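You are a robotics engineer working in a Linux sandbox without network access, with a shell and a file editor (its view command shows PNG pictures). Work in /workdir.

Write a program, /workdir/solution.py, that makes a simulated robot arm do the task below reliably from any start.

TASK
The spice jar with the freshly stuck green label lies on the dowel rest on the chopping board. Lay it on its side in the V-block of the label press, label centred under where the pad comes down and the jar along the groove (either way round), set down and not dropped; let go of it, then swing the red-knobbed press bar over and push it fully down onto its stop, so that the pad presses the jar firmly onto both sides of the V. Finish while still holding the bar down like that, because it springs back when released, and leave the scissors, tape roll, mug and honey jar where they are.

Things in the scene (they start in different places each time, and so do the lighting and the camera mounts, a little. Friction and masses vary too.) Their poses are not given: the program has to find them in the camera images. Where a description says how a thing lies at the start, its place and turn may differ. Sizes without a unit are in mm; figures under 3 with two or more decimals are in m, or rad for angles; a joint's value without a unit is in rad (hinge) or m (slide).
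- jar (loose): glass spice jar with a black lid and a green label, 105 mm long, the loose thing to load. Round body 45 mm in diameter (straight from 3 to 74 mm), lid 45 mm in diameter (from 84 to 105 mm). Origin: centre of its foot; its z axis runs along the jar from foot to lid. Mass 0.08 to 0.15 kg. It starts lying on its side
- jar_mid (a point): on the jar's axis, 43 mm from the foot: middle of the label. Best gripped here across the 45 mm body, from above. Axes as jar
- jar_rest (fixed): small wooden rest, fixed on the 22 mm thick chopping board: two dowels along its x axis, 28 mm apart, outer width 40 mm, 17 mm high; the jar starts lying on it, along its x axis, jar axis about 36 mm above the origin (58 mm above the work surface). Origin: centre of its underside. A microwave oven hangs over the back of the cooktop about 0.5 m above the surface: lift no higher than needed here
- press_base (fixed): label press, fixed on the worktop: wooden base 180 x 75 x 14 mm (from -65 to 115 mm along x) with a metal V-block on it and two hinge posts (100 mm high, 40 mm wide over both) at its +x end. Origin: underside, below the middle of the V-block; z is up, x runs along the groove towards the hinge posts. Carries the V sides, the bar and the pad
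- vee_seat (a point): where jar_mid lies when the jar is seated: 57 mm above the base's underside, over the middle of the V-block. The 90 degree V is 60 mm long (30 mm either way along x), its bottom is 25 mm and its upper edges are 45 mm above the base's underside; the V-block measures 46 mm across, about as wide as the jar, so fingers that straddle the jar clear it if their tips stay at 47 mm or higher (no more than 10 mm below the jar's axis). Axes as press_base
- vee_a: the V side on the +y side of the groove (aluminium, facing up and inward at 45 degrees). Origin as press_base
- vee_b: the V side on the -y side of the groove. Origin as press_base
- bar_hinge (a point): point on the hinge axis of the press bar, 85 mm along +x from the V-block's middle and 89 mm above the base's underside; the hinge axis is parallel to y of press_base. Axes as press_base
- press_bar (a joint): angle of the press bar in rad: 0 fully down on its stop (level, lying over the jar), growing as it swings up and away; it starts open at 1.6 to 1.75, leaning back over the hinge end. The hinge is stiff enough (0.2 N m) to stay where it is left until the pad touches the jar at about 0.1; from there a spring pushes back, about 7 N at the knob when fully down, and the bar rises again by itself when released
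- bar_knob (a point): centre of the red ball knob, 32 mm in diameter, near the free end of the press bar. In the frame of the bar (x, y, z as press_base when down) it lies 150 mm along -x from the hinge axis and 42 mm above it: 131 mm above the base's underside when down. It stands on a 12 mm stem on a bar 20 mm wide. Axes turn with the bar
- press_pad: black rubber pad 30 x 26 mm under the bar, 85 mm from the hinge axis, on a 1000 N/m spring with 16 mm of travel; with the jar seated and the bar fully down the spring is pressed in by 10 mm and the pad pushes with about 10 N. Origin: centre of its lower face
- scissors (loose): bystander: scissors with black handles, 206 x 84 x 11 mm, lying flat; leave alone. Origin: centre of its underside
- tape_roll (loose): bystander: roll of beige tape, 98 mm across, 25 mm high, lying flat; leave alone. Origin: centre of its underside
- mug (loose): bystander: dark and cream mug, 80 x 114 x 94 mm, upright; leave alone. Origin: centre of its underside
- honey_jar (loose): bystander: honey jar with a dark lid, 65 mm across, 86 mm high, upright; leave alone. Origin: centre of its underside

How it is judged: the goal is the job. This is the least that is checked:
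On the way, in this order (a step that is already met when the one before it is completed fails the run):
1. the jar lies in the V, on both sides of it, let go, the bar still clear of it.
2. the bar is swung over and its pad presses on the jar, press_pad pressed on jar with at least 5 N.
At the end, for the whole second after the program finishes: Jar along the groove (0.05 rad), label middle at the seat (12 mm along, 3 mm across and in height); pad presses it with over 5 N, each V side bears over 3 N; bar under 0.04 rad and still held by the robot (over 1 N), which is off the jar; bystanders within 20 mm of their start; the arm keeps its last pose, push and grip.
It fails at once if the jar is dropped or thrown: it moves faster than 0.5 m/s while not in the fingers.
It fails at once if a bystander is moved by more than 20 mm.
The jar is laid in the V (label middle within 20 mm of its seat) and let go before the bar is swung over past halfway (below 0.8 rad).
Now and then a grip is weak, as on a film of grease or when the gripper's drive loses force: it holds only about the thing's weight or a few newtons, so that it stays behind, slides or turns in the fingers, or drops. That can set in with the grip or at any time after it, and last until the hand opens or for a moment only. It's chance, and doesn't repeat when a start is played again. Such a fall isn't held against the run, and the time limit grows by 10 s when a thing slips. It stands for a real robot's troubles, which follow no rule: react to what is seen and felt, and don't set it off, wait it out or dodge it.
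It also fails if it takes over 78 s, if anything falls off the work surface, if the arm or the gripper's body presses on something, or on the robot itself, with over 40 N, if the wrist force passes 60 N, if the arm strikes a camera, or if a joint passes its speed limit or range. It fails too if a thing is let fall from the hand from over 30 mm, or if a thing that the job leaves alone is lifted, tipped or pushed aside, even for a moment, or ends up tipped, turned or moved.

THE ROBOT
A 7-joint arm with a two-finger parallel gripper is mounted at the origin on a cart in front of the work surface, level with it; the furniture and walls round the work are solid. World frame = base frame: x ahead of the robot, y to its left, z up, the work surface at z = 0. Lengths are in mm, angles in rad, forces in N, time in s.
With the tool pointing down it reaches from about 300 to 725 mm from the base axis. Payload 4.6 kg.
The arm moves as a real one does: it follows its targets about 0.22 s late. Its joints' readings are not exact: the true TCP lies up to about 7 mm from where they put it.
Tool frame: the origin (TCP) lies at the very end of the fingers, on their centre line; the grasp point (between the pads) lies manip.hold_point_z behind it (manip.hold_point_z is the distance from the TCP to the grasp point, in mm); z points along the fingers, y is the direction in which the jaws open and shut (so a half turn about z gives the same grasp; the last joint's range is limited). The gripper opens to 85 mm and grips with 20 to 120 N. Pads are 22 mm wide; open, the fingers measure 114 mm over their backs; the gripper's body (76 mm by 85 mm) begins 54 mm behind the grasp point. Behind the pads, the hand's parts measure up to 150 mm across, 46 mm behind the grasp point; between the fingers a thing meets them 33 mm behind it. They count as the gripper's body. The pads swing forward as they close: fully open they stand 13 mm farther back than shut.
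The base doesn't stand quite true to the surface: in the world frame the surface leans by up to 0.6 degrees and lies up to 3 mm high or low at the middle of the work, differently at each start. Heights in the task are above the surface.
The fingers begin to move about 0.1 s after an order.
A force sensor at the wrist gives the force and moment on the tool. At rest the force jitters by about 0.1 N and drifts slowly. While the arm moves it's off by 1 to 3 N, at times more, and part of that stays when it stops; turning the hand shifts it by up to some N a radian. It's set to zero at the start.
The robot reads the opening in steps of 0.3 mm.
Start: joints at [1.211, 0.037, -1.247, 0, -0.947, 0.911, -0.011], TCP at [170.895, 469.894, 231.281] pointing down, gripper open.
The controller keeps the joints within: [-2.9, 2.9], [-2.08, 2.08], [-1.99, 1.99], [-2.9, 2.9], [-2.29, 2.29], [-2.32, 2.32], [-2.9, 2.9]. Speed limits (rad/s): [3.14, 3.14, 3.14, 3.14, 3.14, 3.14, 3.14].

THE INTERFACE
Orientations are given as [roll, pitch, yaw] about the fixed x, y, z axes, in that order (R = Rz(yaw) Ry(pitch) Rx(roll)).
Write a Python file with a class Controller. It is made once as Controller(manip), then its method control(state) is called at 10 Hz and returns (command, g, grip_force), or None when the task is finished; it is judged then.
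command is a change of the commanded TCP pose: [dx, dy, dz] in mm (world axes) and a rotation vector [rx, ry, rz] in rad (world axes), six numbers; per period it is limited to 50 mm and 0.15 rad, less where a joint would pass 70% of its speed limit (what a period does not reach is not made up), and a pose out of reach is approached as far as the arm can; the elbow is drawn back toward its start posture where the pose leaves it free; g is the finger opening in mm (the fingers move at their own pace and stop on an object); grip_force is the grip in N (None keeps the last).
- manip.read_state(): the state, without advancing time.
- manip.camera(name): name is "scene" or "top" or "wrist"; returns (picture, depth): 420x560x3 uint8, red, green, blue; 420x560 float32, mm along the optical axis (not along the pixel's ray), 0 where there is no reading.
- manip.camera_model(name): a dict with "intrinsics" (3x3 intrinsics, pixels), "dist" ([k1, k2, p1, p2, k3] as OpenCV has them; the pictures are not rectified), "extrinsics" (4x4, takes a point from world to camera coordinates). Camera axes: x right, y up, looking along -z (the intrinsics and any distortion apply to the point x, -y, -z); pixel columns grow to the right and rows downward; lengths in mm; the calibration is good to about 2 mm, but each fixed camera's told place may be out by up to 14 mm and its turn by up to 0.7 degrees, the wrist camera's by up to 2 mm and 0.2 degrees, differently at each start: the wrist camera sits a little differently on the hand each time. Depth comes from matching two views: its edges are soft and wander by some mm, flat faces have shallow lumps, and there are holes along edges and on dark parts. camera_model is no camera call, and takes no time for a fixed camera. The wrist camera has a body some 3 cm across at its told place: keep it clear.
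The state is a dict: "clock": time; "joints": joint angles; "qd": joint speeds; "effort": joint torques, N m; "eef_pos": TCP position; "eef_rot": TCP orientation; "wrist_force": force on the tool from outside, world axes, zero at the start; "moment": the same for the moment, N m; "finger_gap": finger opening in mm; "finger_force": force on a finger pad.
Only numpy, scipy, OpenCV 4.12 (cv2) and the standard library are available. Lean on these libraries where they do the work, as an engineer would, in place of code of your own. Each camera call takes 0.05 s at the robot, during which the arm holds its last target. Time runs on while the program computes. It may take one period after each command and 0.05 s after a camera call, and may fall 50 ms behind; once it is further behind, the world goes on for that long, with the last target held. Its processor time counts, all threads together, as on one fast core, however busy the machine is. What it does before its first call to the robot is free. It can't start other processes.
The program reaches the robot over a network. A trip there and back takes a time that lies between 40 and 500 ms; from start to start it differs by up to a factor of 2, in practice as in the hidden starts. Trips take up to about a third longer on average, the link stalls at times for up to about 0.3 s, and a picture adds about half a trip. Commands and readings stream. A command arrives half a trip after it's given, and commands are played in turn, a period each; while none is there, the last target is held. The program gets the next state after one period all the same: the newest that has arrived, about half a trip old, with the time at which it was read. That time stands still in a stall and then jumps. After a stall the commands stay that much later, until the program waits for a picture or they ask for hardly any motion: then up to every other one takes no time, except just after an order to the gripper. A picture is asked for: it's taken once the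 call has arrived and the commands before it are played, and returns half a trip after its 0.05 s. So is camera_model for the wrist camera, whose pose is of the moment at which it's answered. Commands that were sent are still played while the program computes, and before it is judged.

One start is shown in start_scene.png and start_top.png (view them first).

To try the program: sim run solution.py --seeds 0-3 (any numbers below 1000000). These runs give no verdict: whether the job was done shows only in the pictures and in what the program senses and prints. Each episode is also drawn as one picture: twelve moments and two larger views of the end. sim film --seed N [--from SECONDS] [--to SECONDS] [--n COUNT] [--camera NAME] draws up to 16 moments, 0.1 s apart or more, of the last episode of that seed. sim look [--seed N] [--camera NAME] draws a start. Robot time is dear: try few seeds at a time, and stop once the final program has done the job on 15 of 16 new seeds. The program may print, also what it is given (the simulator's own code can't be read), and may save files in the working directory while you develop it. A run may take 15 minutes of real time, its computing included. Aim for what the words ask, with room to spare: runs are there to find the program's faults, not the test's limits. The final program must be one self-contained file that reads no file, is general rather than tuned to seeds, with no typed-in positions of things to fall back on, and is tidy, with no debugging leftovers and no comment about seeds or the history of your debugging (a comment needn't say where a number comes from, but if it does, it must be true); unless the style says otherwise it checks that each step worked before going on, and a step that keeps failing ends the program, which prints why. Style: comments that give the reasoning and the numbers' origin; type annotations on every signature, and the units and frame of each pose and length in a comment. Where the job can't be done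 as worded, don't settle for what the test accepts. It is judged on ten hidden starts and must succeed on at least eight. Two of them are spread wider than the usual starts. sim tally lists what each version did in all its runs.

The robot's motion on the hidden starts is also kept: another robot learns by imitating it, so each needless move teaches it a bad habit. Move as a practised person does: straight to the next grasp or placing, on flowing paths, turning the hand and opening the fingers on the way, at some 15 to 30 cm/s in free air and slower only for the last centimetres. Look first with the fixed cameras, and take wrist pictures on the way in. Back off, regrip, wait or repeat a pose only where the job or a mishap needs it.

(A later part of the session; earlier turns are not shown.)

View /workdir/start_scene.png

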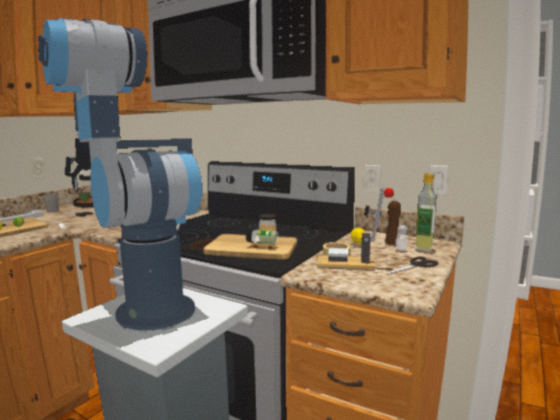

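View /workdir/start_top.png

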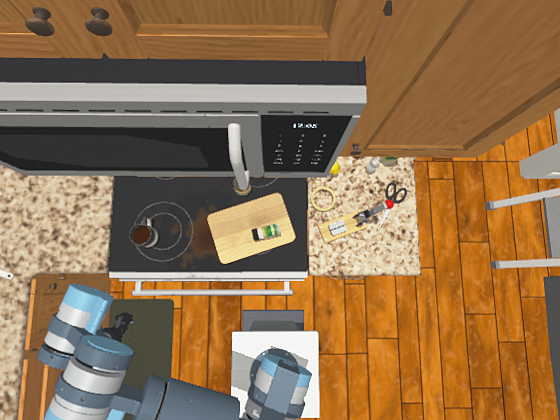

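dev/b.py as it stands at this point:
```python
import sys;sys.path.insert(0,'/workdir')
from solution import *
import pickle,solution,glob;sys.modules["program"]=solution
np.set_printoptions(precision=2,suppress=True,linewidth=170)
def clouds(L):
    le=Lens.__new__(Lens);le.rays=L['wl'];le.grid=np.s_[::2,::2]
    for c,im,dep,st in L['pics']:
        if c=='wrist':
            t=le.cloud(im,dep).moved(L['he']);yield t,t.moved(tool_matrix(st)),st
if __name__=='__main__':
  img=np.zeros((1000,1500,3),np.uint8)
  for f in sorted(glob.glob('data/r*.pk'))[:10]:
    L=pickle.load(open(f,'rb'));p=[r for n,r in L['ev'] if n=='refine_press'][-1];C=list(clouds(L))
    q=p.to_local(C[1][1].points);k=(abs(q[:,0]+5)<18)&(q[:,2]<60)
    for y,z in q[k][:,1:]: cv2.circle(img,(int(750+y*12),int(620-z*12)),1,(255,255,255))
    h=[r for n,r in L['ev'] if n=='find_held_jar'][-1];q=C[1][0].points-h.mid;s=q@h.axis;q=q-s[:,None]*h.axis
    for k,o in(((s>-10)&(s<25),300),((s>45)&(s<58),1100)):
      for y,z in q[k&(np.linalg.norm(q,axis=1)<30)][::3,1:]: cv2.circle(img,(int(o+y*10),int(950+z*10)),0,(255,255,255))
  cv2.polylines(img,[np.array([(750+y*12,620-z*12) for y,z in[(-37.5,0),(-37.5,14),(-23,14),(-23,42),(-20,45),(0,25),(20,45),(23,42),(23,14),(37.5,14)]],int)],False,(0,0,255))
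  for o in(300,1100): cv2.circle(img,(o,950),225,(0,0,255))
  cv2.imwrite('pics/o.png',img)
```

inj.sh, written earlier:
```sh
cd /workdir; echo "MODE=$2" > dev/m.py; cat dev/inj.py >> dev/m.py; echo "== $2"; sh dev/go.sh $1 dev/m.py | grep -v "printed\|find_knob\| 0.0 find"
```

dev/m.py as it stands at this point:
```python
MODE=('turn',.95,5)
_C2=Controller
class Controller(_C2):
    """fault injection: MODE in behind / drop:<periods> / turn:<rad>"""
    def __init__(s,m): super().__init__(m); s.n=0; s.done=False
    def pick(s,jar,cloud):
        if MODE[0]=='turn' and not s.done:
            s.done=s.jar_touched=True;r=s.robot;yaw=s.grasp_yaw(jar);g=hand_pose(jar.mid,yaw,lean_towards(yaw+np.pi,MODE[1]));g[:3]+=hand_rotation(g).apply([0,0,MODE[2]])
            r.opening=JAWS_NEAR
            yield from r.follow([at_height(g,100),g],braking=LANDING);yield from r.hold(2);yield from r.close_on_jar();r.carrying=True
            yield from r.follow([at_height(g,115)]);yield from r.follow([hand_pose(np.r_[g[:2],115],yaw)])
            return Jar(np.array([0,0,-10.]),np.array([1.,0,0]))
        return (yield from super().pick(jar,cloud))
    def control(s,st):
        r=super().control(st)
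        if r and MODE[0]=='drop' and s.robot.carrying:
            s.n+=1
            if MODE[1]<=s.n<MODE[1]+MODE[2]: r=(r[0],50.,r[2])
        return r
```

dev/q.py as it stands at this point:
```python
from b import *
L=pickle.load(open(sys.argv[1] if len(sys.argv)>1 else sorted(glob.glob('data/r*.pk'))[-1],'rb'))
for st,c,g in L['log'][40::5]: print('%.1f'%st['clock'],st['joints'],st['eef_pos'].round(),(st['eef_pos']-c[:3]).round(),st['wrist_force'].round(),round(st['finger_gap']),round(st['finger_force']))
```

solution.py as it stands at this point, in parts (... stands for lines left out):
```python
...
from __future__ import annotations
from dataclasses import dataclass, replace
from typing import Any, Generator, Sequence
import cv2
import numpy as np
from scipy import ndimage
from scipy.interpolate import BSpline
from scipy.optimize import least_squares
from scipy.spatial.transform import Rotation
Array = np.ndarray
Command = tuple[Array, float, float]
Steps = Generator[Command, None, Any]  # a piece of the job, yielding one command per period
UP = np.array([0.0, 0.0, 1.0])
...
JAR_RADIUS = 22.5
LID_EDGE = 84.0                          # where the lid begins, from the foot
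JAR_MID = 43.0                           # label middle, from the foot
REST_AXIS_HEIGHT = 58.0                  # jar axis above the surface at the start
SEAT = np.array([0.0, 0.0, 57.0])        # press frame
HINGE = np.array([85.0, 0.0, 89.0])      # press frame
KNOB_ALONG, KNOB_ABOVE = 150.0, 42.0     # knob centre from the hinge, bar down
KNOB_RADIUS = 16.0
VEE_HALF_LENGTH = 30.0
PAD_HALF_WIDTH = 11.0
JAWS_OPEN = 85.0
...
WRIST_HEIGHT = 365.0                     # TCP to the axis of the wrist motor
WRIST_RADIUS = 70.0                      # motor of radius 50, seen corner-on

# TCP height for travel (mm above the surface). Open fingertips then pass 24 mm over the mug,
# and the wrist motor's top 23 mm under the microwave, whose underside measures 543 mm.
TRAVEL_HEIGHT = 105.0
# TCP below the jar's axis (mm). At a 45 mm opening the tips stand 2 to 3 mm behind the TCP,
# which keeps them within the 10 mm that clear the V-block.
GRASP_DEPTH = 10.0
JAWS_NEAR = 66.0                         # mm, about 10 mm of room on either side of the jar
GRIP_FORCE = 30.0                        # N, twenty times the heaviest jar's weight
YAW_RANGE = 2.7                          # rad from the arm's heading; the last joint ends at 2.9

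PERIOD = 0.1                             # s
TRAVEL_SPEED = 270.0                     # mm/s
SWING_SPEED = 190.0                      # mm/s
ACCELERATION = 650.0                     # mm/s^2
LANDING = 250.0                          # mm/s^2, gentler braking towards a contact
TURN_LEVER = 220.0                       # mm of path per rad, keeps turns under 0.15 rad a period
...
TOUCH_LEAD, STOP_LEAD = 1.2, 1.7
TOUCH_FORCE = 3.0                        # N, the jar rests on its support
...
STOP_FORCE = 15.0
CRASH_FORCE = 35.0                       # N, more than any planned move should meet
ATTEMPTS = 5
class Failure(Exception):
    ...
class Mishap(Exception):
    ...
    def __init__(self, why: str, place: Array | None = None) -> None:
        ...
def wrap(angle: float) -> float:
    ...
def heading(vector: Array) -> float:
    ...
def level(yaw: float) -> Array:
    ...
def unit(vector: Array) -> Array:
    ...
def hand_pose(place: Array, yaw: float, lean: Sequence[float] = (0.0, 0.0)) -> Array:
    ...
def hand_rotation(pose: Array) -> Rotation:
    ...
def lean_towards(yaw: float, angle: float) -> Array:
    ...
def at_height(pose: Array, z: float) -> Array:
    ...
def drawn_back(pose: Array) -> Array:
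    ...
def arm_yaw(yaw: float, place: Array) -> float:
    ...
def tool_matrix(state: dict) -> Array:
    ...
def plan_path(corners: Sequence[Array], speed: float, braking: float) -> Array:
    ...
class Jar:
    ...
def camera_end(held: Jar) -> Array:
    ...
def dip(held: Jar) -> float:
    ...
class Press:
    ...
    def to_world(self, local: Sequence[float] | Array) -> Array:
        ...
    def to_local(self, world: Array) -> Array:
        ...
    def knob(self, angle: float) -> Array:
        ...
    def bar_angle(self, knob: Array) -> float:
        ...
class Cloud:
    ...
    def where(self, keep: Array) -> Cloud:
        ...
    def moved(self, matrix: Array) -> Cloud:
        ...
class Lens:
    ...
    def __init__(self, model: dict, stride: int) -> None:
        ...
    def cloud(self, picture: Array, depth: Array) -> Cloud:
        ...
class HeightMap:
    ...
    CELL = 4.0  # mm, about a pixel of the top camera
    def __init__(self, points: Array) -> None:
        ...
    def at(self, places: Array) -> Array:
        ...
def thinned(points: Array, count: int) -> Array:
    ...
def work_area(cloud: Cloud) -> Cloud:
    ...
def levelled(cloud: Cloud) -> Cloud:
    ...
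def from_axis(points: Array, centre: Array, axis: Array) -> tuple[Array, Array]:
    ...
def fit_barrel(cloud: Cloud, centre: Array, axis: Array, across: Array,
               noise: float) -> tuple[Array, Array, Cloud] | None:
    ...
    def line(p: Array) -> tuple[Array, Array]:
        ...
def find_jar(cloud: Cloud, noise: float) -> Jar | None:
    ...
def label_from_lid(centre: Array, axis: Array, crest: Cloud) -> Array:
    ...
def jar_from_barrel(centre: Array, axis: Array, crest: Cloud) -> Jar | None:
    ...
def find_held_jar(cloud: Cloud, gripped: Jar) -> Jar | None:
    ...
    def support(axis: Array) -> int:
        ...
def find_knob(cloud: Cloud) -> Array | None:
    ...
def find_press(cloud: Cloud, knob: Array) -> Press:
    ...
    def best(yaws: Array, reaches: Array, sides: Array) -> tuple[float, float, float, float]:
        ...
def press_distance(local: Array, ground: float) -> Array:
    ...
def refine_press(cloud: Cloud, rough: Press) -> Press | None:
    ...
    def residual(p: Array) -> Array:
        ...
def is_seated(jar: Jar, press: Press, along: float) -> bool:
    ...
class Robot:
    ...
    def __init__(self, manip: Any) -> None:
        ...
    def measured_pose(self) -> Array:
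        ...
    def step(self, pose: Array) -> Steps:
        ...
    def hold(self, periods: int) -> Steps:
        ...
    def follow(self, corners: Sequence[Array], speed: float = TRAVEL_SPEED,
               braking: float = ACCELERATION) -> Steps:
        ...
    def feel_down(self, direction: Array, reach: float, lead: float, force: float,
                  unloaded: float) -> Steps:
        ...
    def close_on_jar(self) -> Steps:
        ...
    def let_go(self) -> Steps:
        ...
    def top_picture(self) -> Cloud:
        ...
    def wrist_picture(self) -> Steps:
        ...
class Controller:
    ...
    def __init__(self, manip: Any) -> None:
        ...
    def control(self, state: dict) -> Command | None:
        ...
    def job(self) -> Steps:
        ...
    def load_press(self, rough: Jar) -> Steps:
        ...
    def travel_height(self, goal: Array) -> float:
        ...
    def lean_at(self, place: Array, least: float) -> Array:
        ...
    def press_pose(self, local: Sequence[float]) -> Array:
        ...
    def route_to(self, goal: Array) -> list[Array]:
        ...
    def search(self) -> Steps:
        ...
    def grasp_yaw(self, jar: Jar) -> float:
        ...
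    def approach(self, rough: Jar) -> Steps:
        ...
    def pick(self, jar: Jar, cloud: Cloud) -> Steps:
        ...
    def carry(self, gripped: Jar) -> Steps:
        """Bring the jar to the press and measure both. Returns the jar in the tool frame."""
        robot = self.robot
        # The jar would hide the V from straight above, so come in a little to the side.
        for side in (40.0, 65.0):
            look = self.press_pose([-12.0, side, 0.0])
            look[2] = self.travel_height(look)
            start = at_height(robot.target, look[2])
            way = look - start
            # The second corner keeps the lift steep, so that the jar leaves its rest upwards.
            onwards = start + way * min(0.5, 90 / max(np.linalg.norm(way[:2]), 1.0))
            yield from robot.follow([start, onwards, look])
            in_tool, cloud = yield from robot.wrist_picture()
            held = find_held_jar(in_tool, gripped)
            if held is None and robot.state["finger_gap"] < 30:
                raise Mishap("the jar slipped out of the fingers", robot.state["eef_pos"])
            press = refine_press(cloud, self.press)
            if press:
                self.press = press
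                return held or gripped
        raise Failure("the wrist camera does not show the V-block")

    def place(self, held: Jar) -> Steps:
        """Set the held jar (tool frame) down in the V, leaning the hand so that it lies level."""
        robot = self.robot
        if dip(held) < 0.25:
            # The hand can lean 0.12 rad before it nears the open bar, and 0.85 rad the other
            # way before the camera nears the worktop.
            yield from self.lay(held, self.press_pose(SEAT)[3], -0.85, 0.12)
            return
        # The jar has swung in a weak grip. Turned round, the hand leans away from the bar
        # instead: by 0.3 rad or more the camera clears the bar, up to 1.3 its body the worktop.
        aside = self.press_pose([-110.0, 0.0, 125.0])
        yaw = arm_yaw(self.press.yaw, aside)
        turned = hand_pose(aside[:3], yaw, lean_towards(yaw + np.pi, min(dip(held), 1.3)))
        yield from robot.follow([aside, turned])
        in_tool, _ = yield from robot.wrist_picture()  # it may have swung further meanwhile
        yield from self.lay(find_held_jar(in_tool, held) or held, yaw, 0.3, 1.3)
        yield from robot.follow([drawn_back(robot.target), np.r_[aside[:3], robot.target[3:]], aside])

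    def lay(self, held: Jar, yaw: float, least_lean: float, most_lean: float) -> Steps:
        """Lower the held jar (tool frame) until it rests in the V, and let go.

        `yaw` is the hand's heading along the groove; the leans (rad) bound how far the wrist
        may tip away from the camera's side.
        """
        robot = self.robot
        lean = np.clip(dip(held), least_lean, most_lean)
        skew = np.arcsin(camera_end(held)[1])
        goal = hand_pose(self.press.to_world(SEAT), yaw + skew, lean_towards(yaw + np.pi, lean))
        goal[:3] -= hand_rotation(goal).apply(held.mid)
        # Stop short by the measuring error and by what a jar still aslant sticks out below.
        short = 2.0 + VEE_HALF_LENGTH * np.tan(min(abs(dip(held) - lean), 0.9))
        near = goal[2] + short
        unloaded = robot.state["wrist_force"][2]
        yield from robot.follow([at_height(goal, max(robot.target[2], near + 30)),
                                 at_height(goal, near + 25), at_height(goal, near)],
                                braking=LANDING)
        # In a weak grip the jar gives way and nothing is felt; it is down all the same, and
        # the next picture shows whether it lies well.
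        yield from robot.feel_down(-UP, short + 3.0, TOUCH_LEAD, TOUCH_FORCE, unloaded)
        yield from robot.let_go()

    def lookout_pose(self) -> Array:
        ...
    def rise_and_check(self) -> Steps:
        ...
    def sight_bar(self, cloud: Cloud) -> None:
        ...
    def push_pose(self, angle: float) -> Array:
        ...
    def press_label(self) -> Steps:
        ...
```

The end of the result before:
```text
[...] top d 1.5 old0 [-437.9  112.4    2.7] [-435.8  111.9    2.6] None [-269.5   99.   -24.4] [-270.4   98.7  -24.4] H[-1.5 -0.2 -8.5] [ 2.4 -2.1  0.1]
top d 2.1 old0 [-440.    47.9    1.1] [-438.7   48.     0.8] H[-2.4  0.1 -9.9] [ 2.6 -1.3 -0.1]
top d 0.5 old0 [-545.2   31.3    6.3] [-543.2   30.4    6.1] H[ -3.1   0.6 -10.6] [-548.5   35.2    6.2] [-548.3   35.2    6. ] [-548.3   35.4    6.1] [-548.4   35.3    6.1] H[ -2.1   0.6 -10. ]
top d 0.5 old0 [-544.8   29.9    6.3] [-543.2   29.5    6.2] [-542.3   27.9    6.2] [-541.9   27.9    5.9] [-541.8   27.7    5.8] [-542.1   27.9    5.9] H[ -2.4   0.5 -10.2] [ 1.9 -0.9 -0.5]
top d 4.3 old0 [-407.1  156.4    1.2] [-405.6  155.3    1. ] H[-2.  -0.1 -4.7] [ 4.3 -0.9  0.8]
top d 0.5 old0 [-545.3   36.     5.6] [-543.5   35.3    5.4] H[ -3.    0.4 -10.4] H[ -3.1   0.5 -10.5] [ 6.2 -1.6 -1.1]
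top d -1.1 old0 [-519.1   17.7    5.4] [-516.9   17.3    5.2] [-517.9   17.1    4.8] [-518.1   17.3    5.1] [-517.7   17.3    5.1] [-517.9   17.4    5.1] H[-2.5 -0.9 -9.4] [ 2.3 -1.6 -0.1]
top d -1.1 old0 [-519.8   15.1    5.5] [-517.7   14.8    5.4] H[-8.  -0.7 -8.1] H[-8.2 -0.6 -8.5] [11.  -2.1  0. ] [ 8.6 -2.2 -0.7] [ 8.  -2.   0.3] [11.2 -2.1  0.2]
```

```bash
cd /workdir; python3 - <<'E'
s=open('solution.py').read()
def rep(a,b):
    global s
    assert s.count(a)==1,(s.count(a),a)
    s=s.replace(a,b)
def between(a,b,new):
    global s
    i=s.index(a);j=s.index(b,i);s=s[:i]+new+s[j:]
rep("self.lay(held, self.press_pose(SEAT)[3], -0.85, 0.12)","self.lay(held, self.press, self.press_pose(SEAT)[3], (-0.85, 0.12))")
between("        aside = self.press_pose(","        skew = np.arcsin",'''        aside = self.press_pose([-110.0, 0.0, 125.0])
        yaw = arm_yaw(self.press.yaw, aside)
        turned = hand_pose(self.press.to_world([-90.0, -LOOK_ASIDE, 125.0]), yaw,
                           lean_towards(yaw + np.pi, min(dip(held), 1.3)))
        yield from robot.follow([aside, np.r_[aside[:3], turned[3:]], turned])
        # Measure both anew: the jar may have swung on, and the arm errs differently this way round.
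        in_tool, cloud = yield from robot.wrist_picture()
        yield from self.lay(find_held_jar(in_tool, held) or held,
                            refine_press(cloud, self.press) or self.press, yaw, (0.3, 1.3))
        yield from robot.follow([drawn_back(robot.target), np.r_[aside[:3], robot.target[3:]], aside])

    def lay(self, held: Jar, press: Press, yaw: float, leans: tuple[float, float]) -> Steps:
        """Lower the held jar (tool frame) until it rests in the V, and let go.

        `yaw` is the hand's heading along the groove; `leans` (rad) bound how far the wrist may
        tip away from the camera's side.
        """
        robot = self.robot
        lean = np.clip(dip(held), *leans)
''')
rep("hand_pose(self.press.to_world(SEAT), yaw + skew","hand_pose(press.to_world(SEAT), yaw + skew")
rep("""        # The jar would hide the V from straight above, so come in a little to the side.
        for side in (40.0, 65.0):""","""        for side in (LOOK_ASIDE, 1.6 * LOOK_ASIDE):""")
rep("JAWS_NEAR = 66.0 ","# A held jar hides the V from straight above, so the hand comes in this far to the side (mm).\nLOOK_ASIDE = 40.0\nJAWS_NEAR = 66.0 ")
open('solution.py','w').write(s)
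s=open('dev/inj.py').read()
s+='''    def push_pose(s,a):
        p=super().push_pose(a)
        if MODE[0]=='miss' and not s.done:
            p[:3]+=level(s.press.yaw+np.pi/2)*np.interp(a,[.7,1.1],[32,0])
            if a<.02: s.done=True
        return p
    def lay(s,held,press,yaw,leans):
        if len(MODE)>3 and not getattr(s,'off',0):
            s.off=1;press=replace(press,origin=press.to_world([MODE[3],0,0]))
        yield from super().lay(held,press,yaw,leans)
'''
open('dev/inj.py','w').write(s)
E
sh dev/inj.sh 7 "('turn',.95,5)";sh dev/inj.sh 5 "('turn',.55,8,-13)"; sh dev/inj.sh 9 "('miss',)"
```

```text
== ('turn',.95,5)
seed 7: ran (30.33 s, 0.14 s of it while the program computed)
  peaks (forces smoothed over 0.04 s; joint_speed as a share of its limit): {'wrist_N': 23.39, 'joint_speed': 0.6}
        2.5 find_jar Jar(mid=([470.23, 209.02,  64.96]), axis=([0.43, 0.9 , 0.  ]))
        9.6 find_held_jar Jar(mid=([-6.91, -0.61, -6.4 ]), axis=([0.57, 0.01, 0.82]))
        9.6 refine_press Press(origin=([ 469.08, -308.96,    2.43]), yaw=(-1.5494168698361046))
       13.5 find_held_jar Jar(mid=([-7.15, -0.51, -6.85]), axis=([0.57, 0.01, 0.82]))
       13.5 refine_press Press(origin=([ 470.75, -301.94,    0.62]), yaw=(-1.5342033567720248))
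       16.8 feel True took 1.3 meas depth 1.0 cmd 1.8 [-5.65 -0.39  3.84] unl -0.9
       22.9 find_jar Jar(mid=([ 467.23, -310.14,   59.7 ]), axis=([ 0.03, -1.  , -0.01]))
            SEAT [ 1.14 -1.87  0.26] skew 0.011
       28.6 feel True took 2.1 meas depth 3.2 cmd 4.7 [-1.81 -4.88 19.58] unl -0.3
    Done: the jar lies in the V and the bar is held down on its stop.
      end 28.9 [-2.77 -5.12 22.55] q min [-0.81 -0.27 -1.99 -0.98 -1.72 -0.38 -2.37] max [ 1.21  0.41 -0.77  1.01 -0.7   1.2   2.08]
       /workdir/data/r220080_1982.pk
seed 7 drawn, picture: /workdir/pics/film_29_7.png
1 run
== ('turn',.55,8,-13)
seed 5: ran (37.18 s, 0.14 s of it while the program computed)
  peaks (forces smoothed over 0.04 s; joint_speed as a share of its limit): {'wrist_N': 22.57, 'joint_speed': 0.52}
        2.3 find_jar Jar(mid=([435.34, 247.53,  61.42]), axis=([0.69, 0.73, 0.  ]))
        8.9 find_held_jar Jar(mid=([-3.14,  0.52, -8.48]), axis=([0.81, 0.01, 0.58]))
        8.9 refine_press Press(origin=([ 431.89, -298.32,   -1.23]), yaw=(-1.5132227352343843))
       12.7 find_held_jar Jar(mid=([-3.37,  0.37, -8.63]), axis=([0.81, 0.01, 0.58]))
       12.7 refine_press Press(origin=([ 432.43, -295.61,   -1.08]), yaw=(-1.529747965050301))
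       15.2 feel True took 0.8 meas depth 0.1 cmd 0.8 [-2.78 -0.65  4.45] unl -1.1
       21.1 find_jar Jar(mid=([ 429.6 , -285.86,   54.81]), axis=([ 0.05, -1.  , -0.02]))
            SEAT [-12.57  -1.56  -0.96] skew 0.018
    Attempt 1: the jar does not lie properly in the V.
       23.0 find_jar Jar(mid=([ 429.84, -283.89,   55.9 ]), axis=([ 0.05, -1.  , -0.  ]))
       23.5 find_jar Jar(mid=([ 429.8 , -283.89,   55.69]), axis=([ 0.06, -1.  , -0.01]))
            SEAT [-14.52  -1.25  -0.08] skew 0.006
       26.6 find_held_jar Jar(mid=([ -1.07,   0.25, -10.58]), axis=([-1.  , -0.03, -0.02]))
       26.6 refine_press Press(origin=([ 430.79, -297.35,   -1.87]), yaw=(-1.5265939334069591))
       28.6 feel True took 0.6 meas depth -0.4 cmd 0.5 [-4.2  -0.2   3.47] unl -1.1
       30.7 find_jar Jar(mid=([ 430.4 , -297.92,   54.99]), axis=([ 0.05, -1.  , -0.01]))
            SEAT [ 0.55 -0.42 -0.14] skew 0.014
       35.5 feel True took 1.2 meas depth 0.9 cmd 2.3 [-2.13 -6.38 18.25] unl -0.0
    Done: the jar lies in the V and the bar is held down on its stop.
      end 35.8 [-3.47 -6.48 21.38] q min [-0.84 -0.36 -1.99 -0.65 -1.49 -0.43 -2.45] max [ 1.21  0.31 -0.89  0.39 -0.73  1.12  1.72]
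       /workdir/data/r220197_2006.pk
seed 5 drawn, picture: /workdir/pics/film_30_5.png
1 run
== ('miss',)
seed 9: ran (27.61 s, 0.14 s of it while the program computed)
  peaks (forces smoothed over 0.04 s; joint_speed as a share of its limit): {'wrist_N': 24.74, 'joint_speed': 0.35}
        2.9 find_jar Jar(mid=([466.63, 107.52,  62.29]), axis=([ 0.65,  0.76, -0.01]))
        7.4 find_held_jar Jar(mid=([-0.8 ,  0.61, -9.37]), axis=([ 1.  , -0.01,  0.03]))
        7.4 refine_press Press(origin=([ 437.77, -257.81,    5.18]), yaw=(-1.2701789875916487))
       10.0 feel True took 1.0 meas depth 0.1 cmd 0.9 [-3.6   0.18  3.39] unl -1.7
       12.2 find_jar Jar(mid=([ 437.33, -259.51,   63.23]), axis=([-0.29,  0.96, -0.03]))
            SEAT [ 1.5  -0.92  1.05] skew 0.028
       19.6 feel False took 3.7 meas depth 8.7 cmd 10.1 [-0.17  0.93 -0.06] unl 0.0
    Attempt 1: the bar's stop was not felt.
       25.9 feel True took 2.4 meas depth 4.1 cmd 5.7 [-1.35  2.3  18.78] unl -0.1
    Done: the jar lies in the V and the bar is held down on its stop.
      end 26.1 [-2.49  2.6  23.62] q min [-0.73 -0.16 -1.64 -0.   -1.02  0.59 -2.59] max [ 1.21  0.31 -0.91  0.02 -0.73  1.13 -0.01]
       /workdir/data/r220285_2033.pk
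seed 9 drawn, picture: /workdir/pics/film_31_9.png
1 run
```

```bash
cd /workdir; cat > dev/b4.py <<'E'
from b import *
for f in sorted(glob.glob('data/r*.pk'))[:10]:
    L=pickle.load(open(f,'rb'));p=[r for n,r in L['ev'] if n=='refine_press'][-1];t,w,st=list(clouds(L))[2]
    q=p.to_local(w.points[t.points[:,2]>0]);k=(abs(q[:,1])<18)&(q[:,2]>140)&(q[:,0]>0)&(q[:,0]<200)
    c,im,dep,st=L['pics'][0];cl=work_area(levelled(Lens(L['top'],1).cloud(im,dep).moved(np.linalg.inv(L['top']['extrinsics']))))
    h,s,v=cl.hsv.T;z=cl.points[:,2];red=((h<6)|(h>172))&(s>150)&(v>50)&(z>105)&(z<290)
    H=cv2.cvtColor(im,cv2.COLOR_RGB2HSV)[100:300,330:470];raw=(((H[...,0]<6)|(H[...,0]>172))&(H[...,1]>150)&(H[...,2]>120)).sum()
    K=[r for n,r in L['ev'] if n=='find_knob']
    print('top z',np.percentile(q[k,2],99.5).round(1),'pad x',np.percentile(q[k,0],1).round(1),'red',red.sum(),raw,np.median(cl.hsv[red],0),'knob',p.to_local(K[1]),'theta %.2f'%p.bar_angle(K[1]),'r %.1f'%np.linalg.norm((p.to_local(K[1])-HINGE)[[0,2]]))
E
python3 dev/b4.py; sed -n '/^class Controller/,$p' solution.py
```

```text
top z 253.4 pad x 69.9 red 38 63 [  2.  231.5 244. ] knob [133.56  -3.83 236.83] theta 1.62 r 155.6
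top z 251.1 pad x 75.1 red 34 58 [  3.  244.5 246. ] knob [143.19  -2.43 233.85] theta 1.68 r 156.1
top z 250.5 pad x 78.3 red 36 61 [  2. 233. 243.] knob [146.66  -4.37 233.23] theta 1.70 r 156.9
top z 249.6 pad x 77.9 red 30 58 [  2.  243.5 243. ] knob [148.88  -2.03 231.57] theta 1.72 r 156.2
top z 250.8 pad x 75.0 red 18 54 [  1.  232.5 237. ] knob [143.54  -5.76 233.81] theta 1.68 r 156.2
top z 251.1 pad x 74.9 red 30 56 [  2. 249. 244.] knob [142.56  -2.58 234.21] theta 1.68 r 156.2
top z 254.4 pad x 69.1 red 23 57 [  2. 250. 244.] knob [132.33  -2.5  238.14] theta 1.61 r 156.5
top z 251.9 pad x 73.1 red 37 56 [  3. 203. 242.] knob [138.73  -1.04 235.41] theta 1.65 r 156.0
top z 252.7 pad x 73.2 red 35 57 [  2. 238. 231.] knob [139.78  -1.3  236.11] theta 1.65 r 157.0
top z 254.2 pad x 68.2 red 35 59 [  2. 245. 246.] knob [130.08  -5.64 237.72] theta 1.59 r 155.4
class Controller:
    """Runs the job as one script that yields a command per period."""

    def __init__(self, manip: Any) -> None:
        self.robot = Robot(manip)
        self.home = self.robot.target      # hand pose that leaves the top camera's view free
        self.overview = self.robot.top_picture()
        self.top_error = np.zeros(3)       # wrist camera's places less the top camera's, world, mm
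        self.jar_touched = False           # until then it lies still on its rest
        self.press: Press | None = None
        self.bar_angle = 0.0               # rad, as last seen
        self.script = self.job()

    def control(self, state: dict) -> Command | None:
        self.robot.state = state
        try:
            return next(self.script, None)
        except Failure as failure:
            print(f"Stopped: {failure}.")
            return None

    def job(self) -> Steps:
        knob = find_knob(self.overview)
        jar = find_jar(self.overview, 2.0)
        if knob is None or jar is None:
            raise Failure(f"the top camera does not show the {'red knob' if jar else 'jar'}")
        self.press = find_press(self.overview, knob)
        self.bar_angle = self.press.bar_angle(knob)
        yield from self.load_press(jar)
        yield from self.press_label()
        print("Done: the jar lies in the V and the bar is held down on its stop.")

    def load_press(self, rough: Jar) -> Steps:
        """Get the jar into the V, starting over from wherever a mishap leaves it."""
        for attempt in range(1, ATTEMPTS + 1):
            try:
                jar, cloud = yield from self.approach(rough)
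                if not is_seated(jar, self.press, 4.0):  # a slip over the V can leave it seated
                    gripped = yield from self.pick(jar, cloud)
                    held = yield from self.carry(gripped)
                    yield from self.place(held)
                yield from self.rise_and_check()
                return
            except Mishap as mishap:
                print(f"Attempt {attempt}: {mishap}.")
                if attempt < ATTEMPTS:
                    yield from self.robot.let_go()
                    if mishap.place is None:
                        rough = yield from self.search()
                    else:
                        rough = Jar(mishap.place, level(self.robot.target[3]))
        raise Failure(f"the jar is not in the V after {ATTEMPTS} attempts")

    # -- getting about

    def travel_height(self, goal: Array) -> float:
        """TCP height (world, mm) for carrying the jar to `goal`, clear of what stands between."""
        start, points = self.robot.target[:2], self.overview.points + [*self.top_error[:2], 0]
        # The jar's underside passes 92 mm over the surface: only a thing like the mug matters.
        points = points[(points[:, 2] > 88) & (points[:, 2] < 130)]
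        line = goal[:2] - start
        along = ((points[:, :2] - start) @ line / max(line @ line, 1.0)).clip(0, 1)
        beside = np.linalg.norm(points[:, :2] - start - along[:, None] * line, axis=1) < 50
        clear = np.median(points[beside, 2]) + 22 if beside.sum() > 20 else 0.0
        return max(TRAVEL_HEIGHT, clear) + self.top_error[2]

    def lean_at(self, place: Array, least: float) -> Array:
        """Lean towards the base that keeps the wrist 40 mm off the wall cabinets' fronts.

        `place` is the TCP (world, mm), `least` the smallest lean (rad).
        """
        x, y, z = (self.overview.points + self.top_error).T
        # Beyond x = 400 the overview holds nothing of the arm itself.
        ahead = x[(x > 400) & (abs(y - place[1]) < 120) & (z > 450) & (z < 900)]
        front = np.percentile(ahead, 5) if len(ahead) > 50 else np.inf
        excess = place[0] + WRIST_RADIUS + 40 - front
        angle = np.clip(excess / (WRIST_HEIGHT * np.cos(heading(place))), least, 0.4)
        return lean_towards(heading(-place), angle)

    def press_pose(self, local: Sequence[float]) -> Array:
        """Upright hand pose at a press frame point (mm), with the camera away from the bar."""
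        place = self.press.to_world(local)
        return hand_pose(place, arm_yaw(self.press.yaw + np.pi, place))

    def route_to(self, goal: Array) -> list[Array]:
        """Corners of a way to a hand pose at travel height that keeps low under the microwave."""
        start, corners = self.robot.target, []
        local = self.press.to_local(start[:3])
        if local[2] > 200 and np.hypot(*local[:2]) < 130:  # over the bar: go down in front of it
            corners = [self.press_pose([20, 0, local[2]]), self.press_pose([0, 0, 160])]
        elif start[2] > goal[2] + 20:
            corners = [at_height(start + 0.6 * (goal - start), goal[2])]
        elif start[2] < goal[2] - 10:
            corners = [at_height(start, goal[2])]
        return [*corners, goal]

    def search(self) -> Steps:
        """Take the arm out of the top camera's view. Returns the jar as that then shows it."""
        robot = self.robot
        halfway = at_height((robot.target + self.home) / 2, TRAVEL_HEIGHT + self.top_error[2])
        yield from robot.follow([*self.route_to(halfway), self.home])
        jar = find_jar(robot.top_picture(), 2.0)
        if jar is None:
            raise Failure("the jar is nowhere to be seen within reach")
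        return replace(jar, mid=jar.mid + self.top_error)

    # -- the jar

    def grasp_yaw(self, jar: Jar) -> float:
        """Of the two yaws along the jar, the one with the least turning from here to the press."""
        yaws = [arm_yaw(heading(sign * jar.axis), jar.mid) for sign in (1, -1)]
        final = self.press_pose(SEAT)[3]
        return min(yaws, key=lambda yaw: abs(yaw - self.robot.target[3]) + abs(yaw - final)
                   + 10 * max(0.0, abs(yaw - heading(jar.mid)) - YAW_RANGE))

    def approach(self, rough: Jar) -> Steps:
        """Come in over the jar. Returns it and its surroundings as the wrist camera sees them."""
        robot = self.robot
        # Look from just short of the jar, where it shows whole between the open fingers.
        above = np.r_[rough.mid[:2], TRAVEL_HEIGHT + self.top_error[2]]
        way = np.r_[above[:2] - robot.target[:2], 0.0]
        look = hand_pose(above - unit(way) * min(20.0, np.linalg.norm(way)), self.grasp_yaw(rough))
        robot.opening = JAWS_OPEN
        yield from robot.follow(self.route_to(look))
        last = None
        for _ in range(8):
            in_tool, cloud = yield from robot.wrist_picture()
            cloud = cloud.where(in_tool.points[:, 2] > 0)  # without the hand itself
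            jar = find_jar(cloud, 1.0)
            if jar is None:
                raise Mishap("the wrist camera does not show the jar", last.mid if last else None)
            if not self.jar_touched:
                # The top camera's error is much the same at the press as it is here.
                self.top_error = jar.mid - np.r_[rough.mid[:2], REST_AXIS_HEIGHT]
                self.press = replace(self.press, origin=self.press.origin + self.top_error)
                return jar, cloud
            if last and np.linalg.norm(jar.mid - last.mid) < 3:  # a fallen jar has stopped rolling
                return jar, cloud
            last = jar
        raise Mishap("the jar keeps rolling", jar.mid)

    def pick(self, jar: Jar, cloud: Cloud) -> Steps:
        """Grip the jar at its label. Returns the jar in the tool frame."""
        robot = self.robot
        x, y, _ = self.press.to_local(jar.mid)
        if 26 < x < 200 and abs(y) < 80:  # the gripper's body would meet the open bar
            raise Failure("the jar lies too close to the bar to be gripped")
        yaw = self.grasp_yaw(jar)
        grasp = hand_pose(jar.mid - GRASP_DEPTH * UP, yaw)
        # A fallen jar may lie against the board or the rest: stay above what is under the tips.
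        x, y, z = Press(grasp[:3], yaw).to_local(cloud.points).T
        for side in (1, -1):
            under = z[(abs(x) < PAD_HALF_WIDTH + 2) & (abs(side * y - 35) < 8)]
            if len(under) > 20:
                grasp[2] = max(grasp[2], jar.mid[2] - GRASP_DEPTH + np.percentile(under, 80))
        if grasp[2] > jar.mid[2] + 2:
            raise Failure("the jar lies where the fingers cannot get round it")

        robot.opening, self.jar_touched = JAWS_NEAR, True
        yield from robot.follow([at_height(grasp, robot.target[2]),
                                 at_height(grasp, jar.mid[2] + JAR_RADIUS), grasp], braking=LANDING)
        yield from robot.hold(1)
        if not (yield from robot.close_on_jar()):
            yield from robot.let_go()
            if not (yield from robot.close_on_jar()):
                raise Mishap("the fingers got no firm hold of the jar", jar.mid)
        robot.carrying = True
        to_tool = hand_rotation(grasp).inv()
        return Jar(to_tool.apply(jar.mid - grasp[:3]), to_tool.apply(jar.axis))

    def carry(self, gripped: Jar) -> Steps:
        """Bring the jar to the press and measure both. Returns the jar in the tool frame."""
        robot = self.robot
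        for side in (LOOK_ASIDE, 1.6 * LOOK_ASIDE):
            look = self.press_pose([-12.0, side, 0.0])
            look[2] = self.travel_height(look)
            start = at_height(robot.target, look[2])
            way = look - start
            # The second corner keeps the lift steep, so that the jar leaves its rest upwards.
            onwards = start + way * min(0.5, 90 / max(np.linalg.norm(way[:2]), 1.0))
            yield from robot.follow([start, onwards, look])
            in_tool, cloud = yield from robot.wrist_picture()
            held = find_held_jar(in_tool, gripped)
            if held is None and robot.state["finger_gap"] < 30:
                raise Mishap("the jar slipped out of the fingers", robot.state["eef_pos"])
            press = refine_press(cloud, self.press)
            if press:
                self.press = press
                return held or gripped
        raise Failure("the wrist camera does not show the V-block")

    def place(self, held: Jar) -> Steps:
        """Set the held jar (tool frame) down in the V, leaning the hand so that it lies level."""
        robot = self.robot
        if dip(held) < 0.25:
            # The hand can lean 0.12 rad before it nears the open bar, and 0.85 rad the other
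            # way before the camera nears the worktop.
            yield from self.lay(held, self.press, self.press_pose(SEAT)[3], (-0.85, 0.12))
            return
        # The jar has swung in a weak grip. Turned round, the hand leans away from the bar
        # instead: by 0.3 rad or more the camera clears the bar, up to 1.3 its body the worktop.
        aside = self.press_pose([-110.0, 0.0, 125.0])
        yaw = arm_yaw(self.press.yaw, aside)
        turned = hand_pose(self.press.to_world([-90.0, -LOOK_ASIDE, 125.0]), yaw,
                           lean_towards(yaw + np.pi, min(dip(held), 1.3)))
        yield from robot.follow([aside, np.r_[aside[:3], turned[3:]], turned])
        # Measure both anew: the jar may have swung on, and the arm errs differently this way round.
        in_tool, cloud = yield from robot.wrist_picture()
        yield from self.lay(find_held_jar(in_tool, held) or held,
                            refine_press(cloud, self.press) or self.press, yaw, (0.3, 1.3))
        yield from robot.follow([drawn_back(robot.target), np.r_[aside[:3], robot.target[3:]], aside])

    def lay(self, held: Jar, press: Press, yaw: float, leans: tuple[float, float]) -> Steps:
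        """Lower the held jar (tool frame) until it rests in the V, and let go.

        `yaw` is the hand's heading along the groove; `leans` (rad) bound how far the wrist may
        tip away from the camera's side.
        """
        robot = self.robot
        lean = np.clip(dip(held), *leans)
        skew = np.arcsin(camera_end(held)[1])
        goal = hand_pose(press.to_world(SEAT), yaw + skew, lean_towards(yaw + np.pi, lean))
        goal[:3] -= hand_rotation(goal).apply(held.mid)
        # Stop short by the measuring error and by what a jar still aslant sticks out below.
        short = 2.0 + VEE_HALF_LENGTH * np.tan(min(abs(dip(held) - lean), 0.9))
        near = goal[2] + short
        unloaded = robot.state["wrist_force"][2]
        yield from robot.follow([at_height(goal, max(robot.target[2], near + 30)),
                                 at_height(goal, near + 25), at_height(goal, near)],
                                braking=LANDING)
        # In a weak grip the jar gives way and nothing is felt; it is down all the same, and
        # the next picture shows whether it lies well.
        yield from robot.feel_down(-UP, short + 3.0, TOUCH_LEAD, TOUCH_FORCE, unloaded)
        yield from robot.let_go()

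    def lookout_pose(self) -> Array:
        """Hand pose over the hinge, with jar and knob in view and 18 mm clear of the bar's end."""
        pose = self.press_pose([75.0, 0.0, 280.0])
        return np.r_[pose[:4], self.lean_at(pose[:3], 0.0)]

    def rise_and_check(self) -> Steps:
        """Rise on the way to the knob, and see that the jar has stayed in its seat."""
        robot, lookout = self.robot, self.lookout_pose()
        # The open bar's pad reaches forward to press x = 65, which the gripper's body clears
        # only while the TCP stays near x = 0.
        yield from robot.follow([drawn_back(robot.target), self.press_pose([0.0, 0.0, 190.0]),
                                 np.r_[self.press.to_world([15.0, 0.0, 280.0]), lookout[3:]],
                                 lookout])
        in_tool, cloud = yield from robot.wrist_picture()
        cloud = cloud.where(in_tool.points[:, 2] > 0)
        jar = find_jar(cloud, 1.0)
        if jar is None or not is_seated(jar, self.press, 8.0):  # of the 12 mm allowed
            raise Mishap("the jar does not lie properly in the V",
                         jar.mid if jar else self.press.origin)
        self.sight_bar(cloud)

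    # -- the bar

    def sight_bar(self, cloud: Cloud) -> None:
        """Update the bar's angle, and the press's yaw, from the knob if the picture shows it."""
        knob = find_knob(cloud)
        if knob is None:
            return
        self.bar_angle = self.press.bar_angle(knob)
        x, y, _ = self.press.to_local(knob)
        if x > 100 and abs(y) < 12:  # a longer baseline than the V-block gave
            self.press = replace(self.press, yaw=self.press.yaw + np.arctan2(y, x))

    def push_pose(self, angle: float) -> Array:
        """Hand pose in which the shut fingers touch the knob at a bar angle (rad).

        While the bar is steep the fingers' side pushes. As it comes down the knob rolls round
        their edge, and at last their flat end stands on top of it.
        """
        rolled = np.interp(angle, [0.35, 1.05], [np.pi / 2, 0.0])
        knob_in_tool = np.array([
            np.interp(angle, [0.12, 0.35], [0.0, PAD_HALF_WIDTH]) + KNOB_RADIUS * np.cos(rolled),
            0.0,
            np.interp(angle, [1.05, 1.5], [0.0, -12.0]) + KNOB_RADIUS * np.sin(rolled)])
        knob = self.press.knob(angle)
        # The push does not need the hand square to the bar, so spare the last joint's range.
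        yaw = np.clip(arm_yaw(self.press.yaw + np.pi, knob),
                      heading(knob) - YAW_RANGE + 0.1, heading(knob) + YAW_RANGE - 0.1)
        # Reaching out past the open bar is easier with the wrist held back.
        lean = self.lean_at(knob + 30 * level(self.press.yaw), 0.18)
        pose = hand_pose(knob, yaw, lean * np.interp(angle, [0.2, 1.4], [0.0, 1.0]))
        pose[:3] -= hand_rotation(pose).apply(knob_in_tool)
        return pose

    def press_label(self) -> Steps:
        """Swing the bar over and push until its stop is felt."""
        robot = self.robot
        robot.opening = 0.0
        for attempt in range(1, 3):
            unloaded = robot.state["wrist_force"][2]
            # Come down 20 mm behind the knob, and end 2.5 mm (0.016 rad) short of the stop.
            angles = np.linspace(self.bar_angle + 0.13, 0.016, 14)
            sweep = [self.push_pose(angle) for angle in angles]
            over = at_height(sweep[0], robot.target[2])
            yield from robot.follow([over, *sweep], SWING_SPEED, LANDING)
            down = unit(self.press.knob(0.0) - self.press.knob(0.016))
            if (yield from robot.feel_down(down, 9.0, STOP_LEAD, STOP_FORCE, unloaded)):
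                yield from robot.hold(3)
                if robot.state["wrist_force"][2] - unloaded > STOP_FORCE - 3:
                    return
            print(f"Attempt {attempt}: the bar's stop was not felt.")
            # Look again from over the hinge, clear of the bar whatever its angle.
            lookout = self.lookout_pose()
            yield from robot.follow([at_height(robot.target, lookout[2]), lookout])
            self.sight_bar((yield from robot.wrist_picture())[1])
        raise Failure("the bar could not be pushed onto its stop")
```

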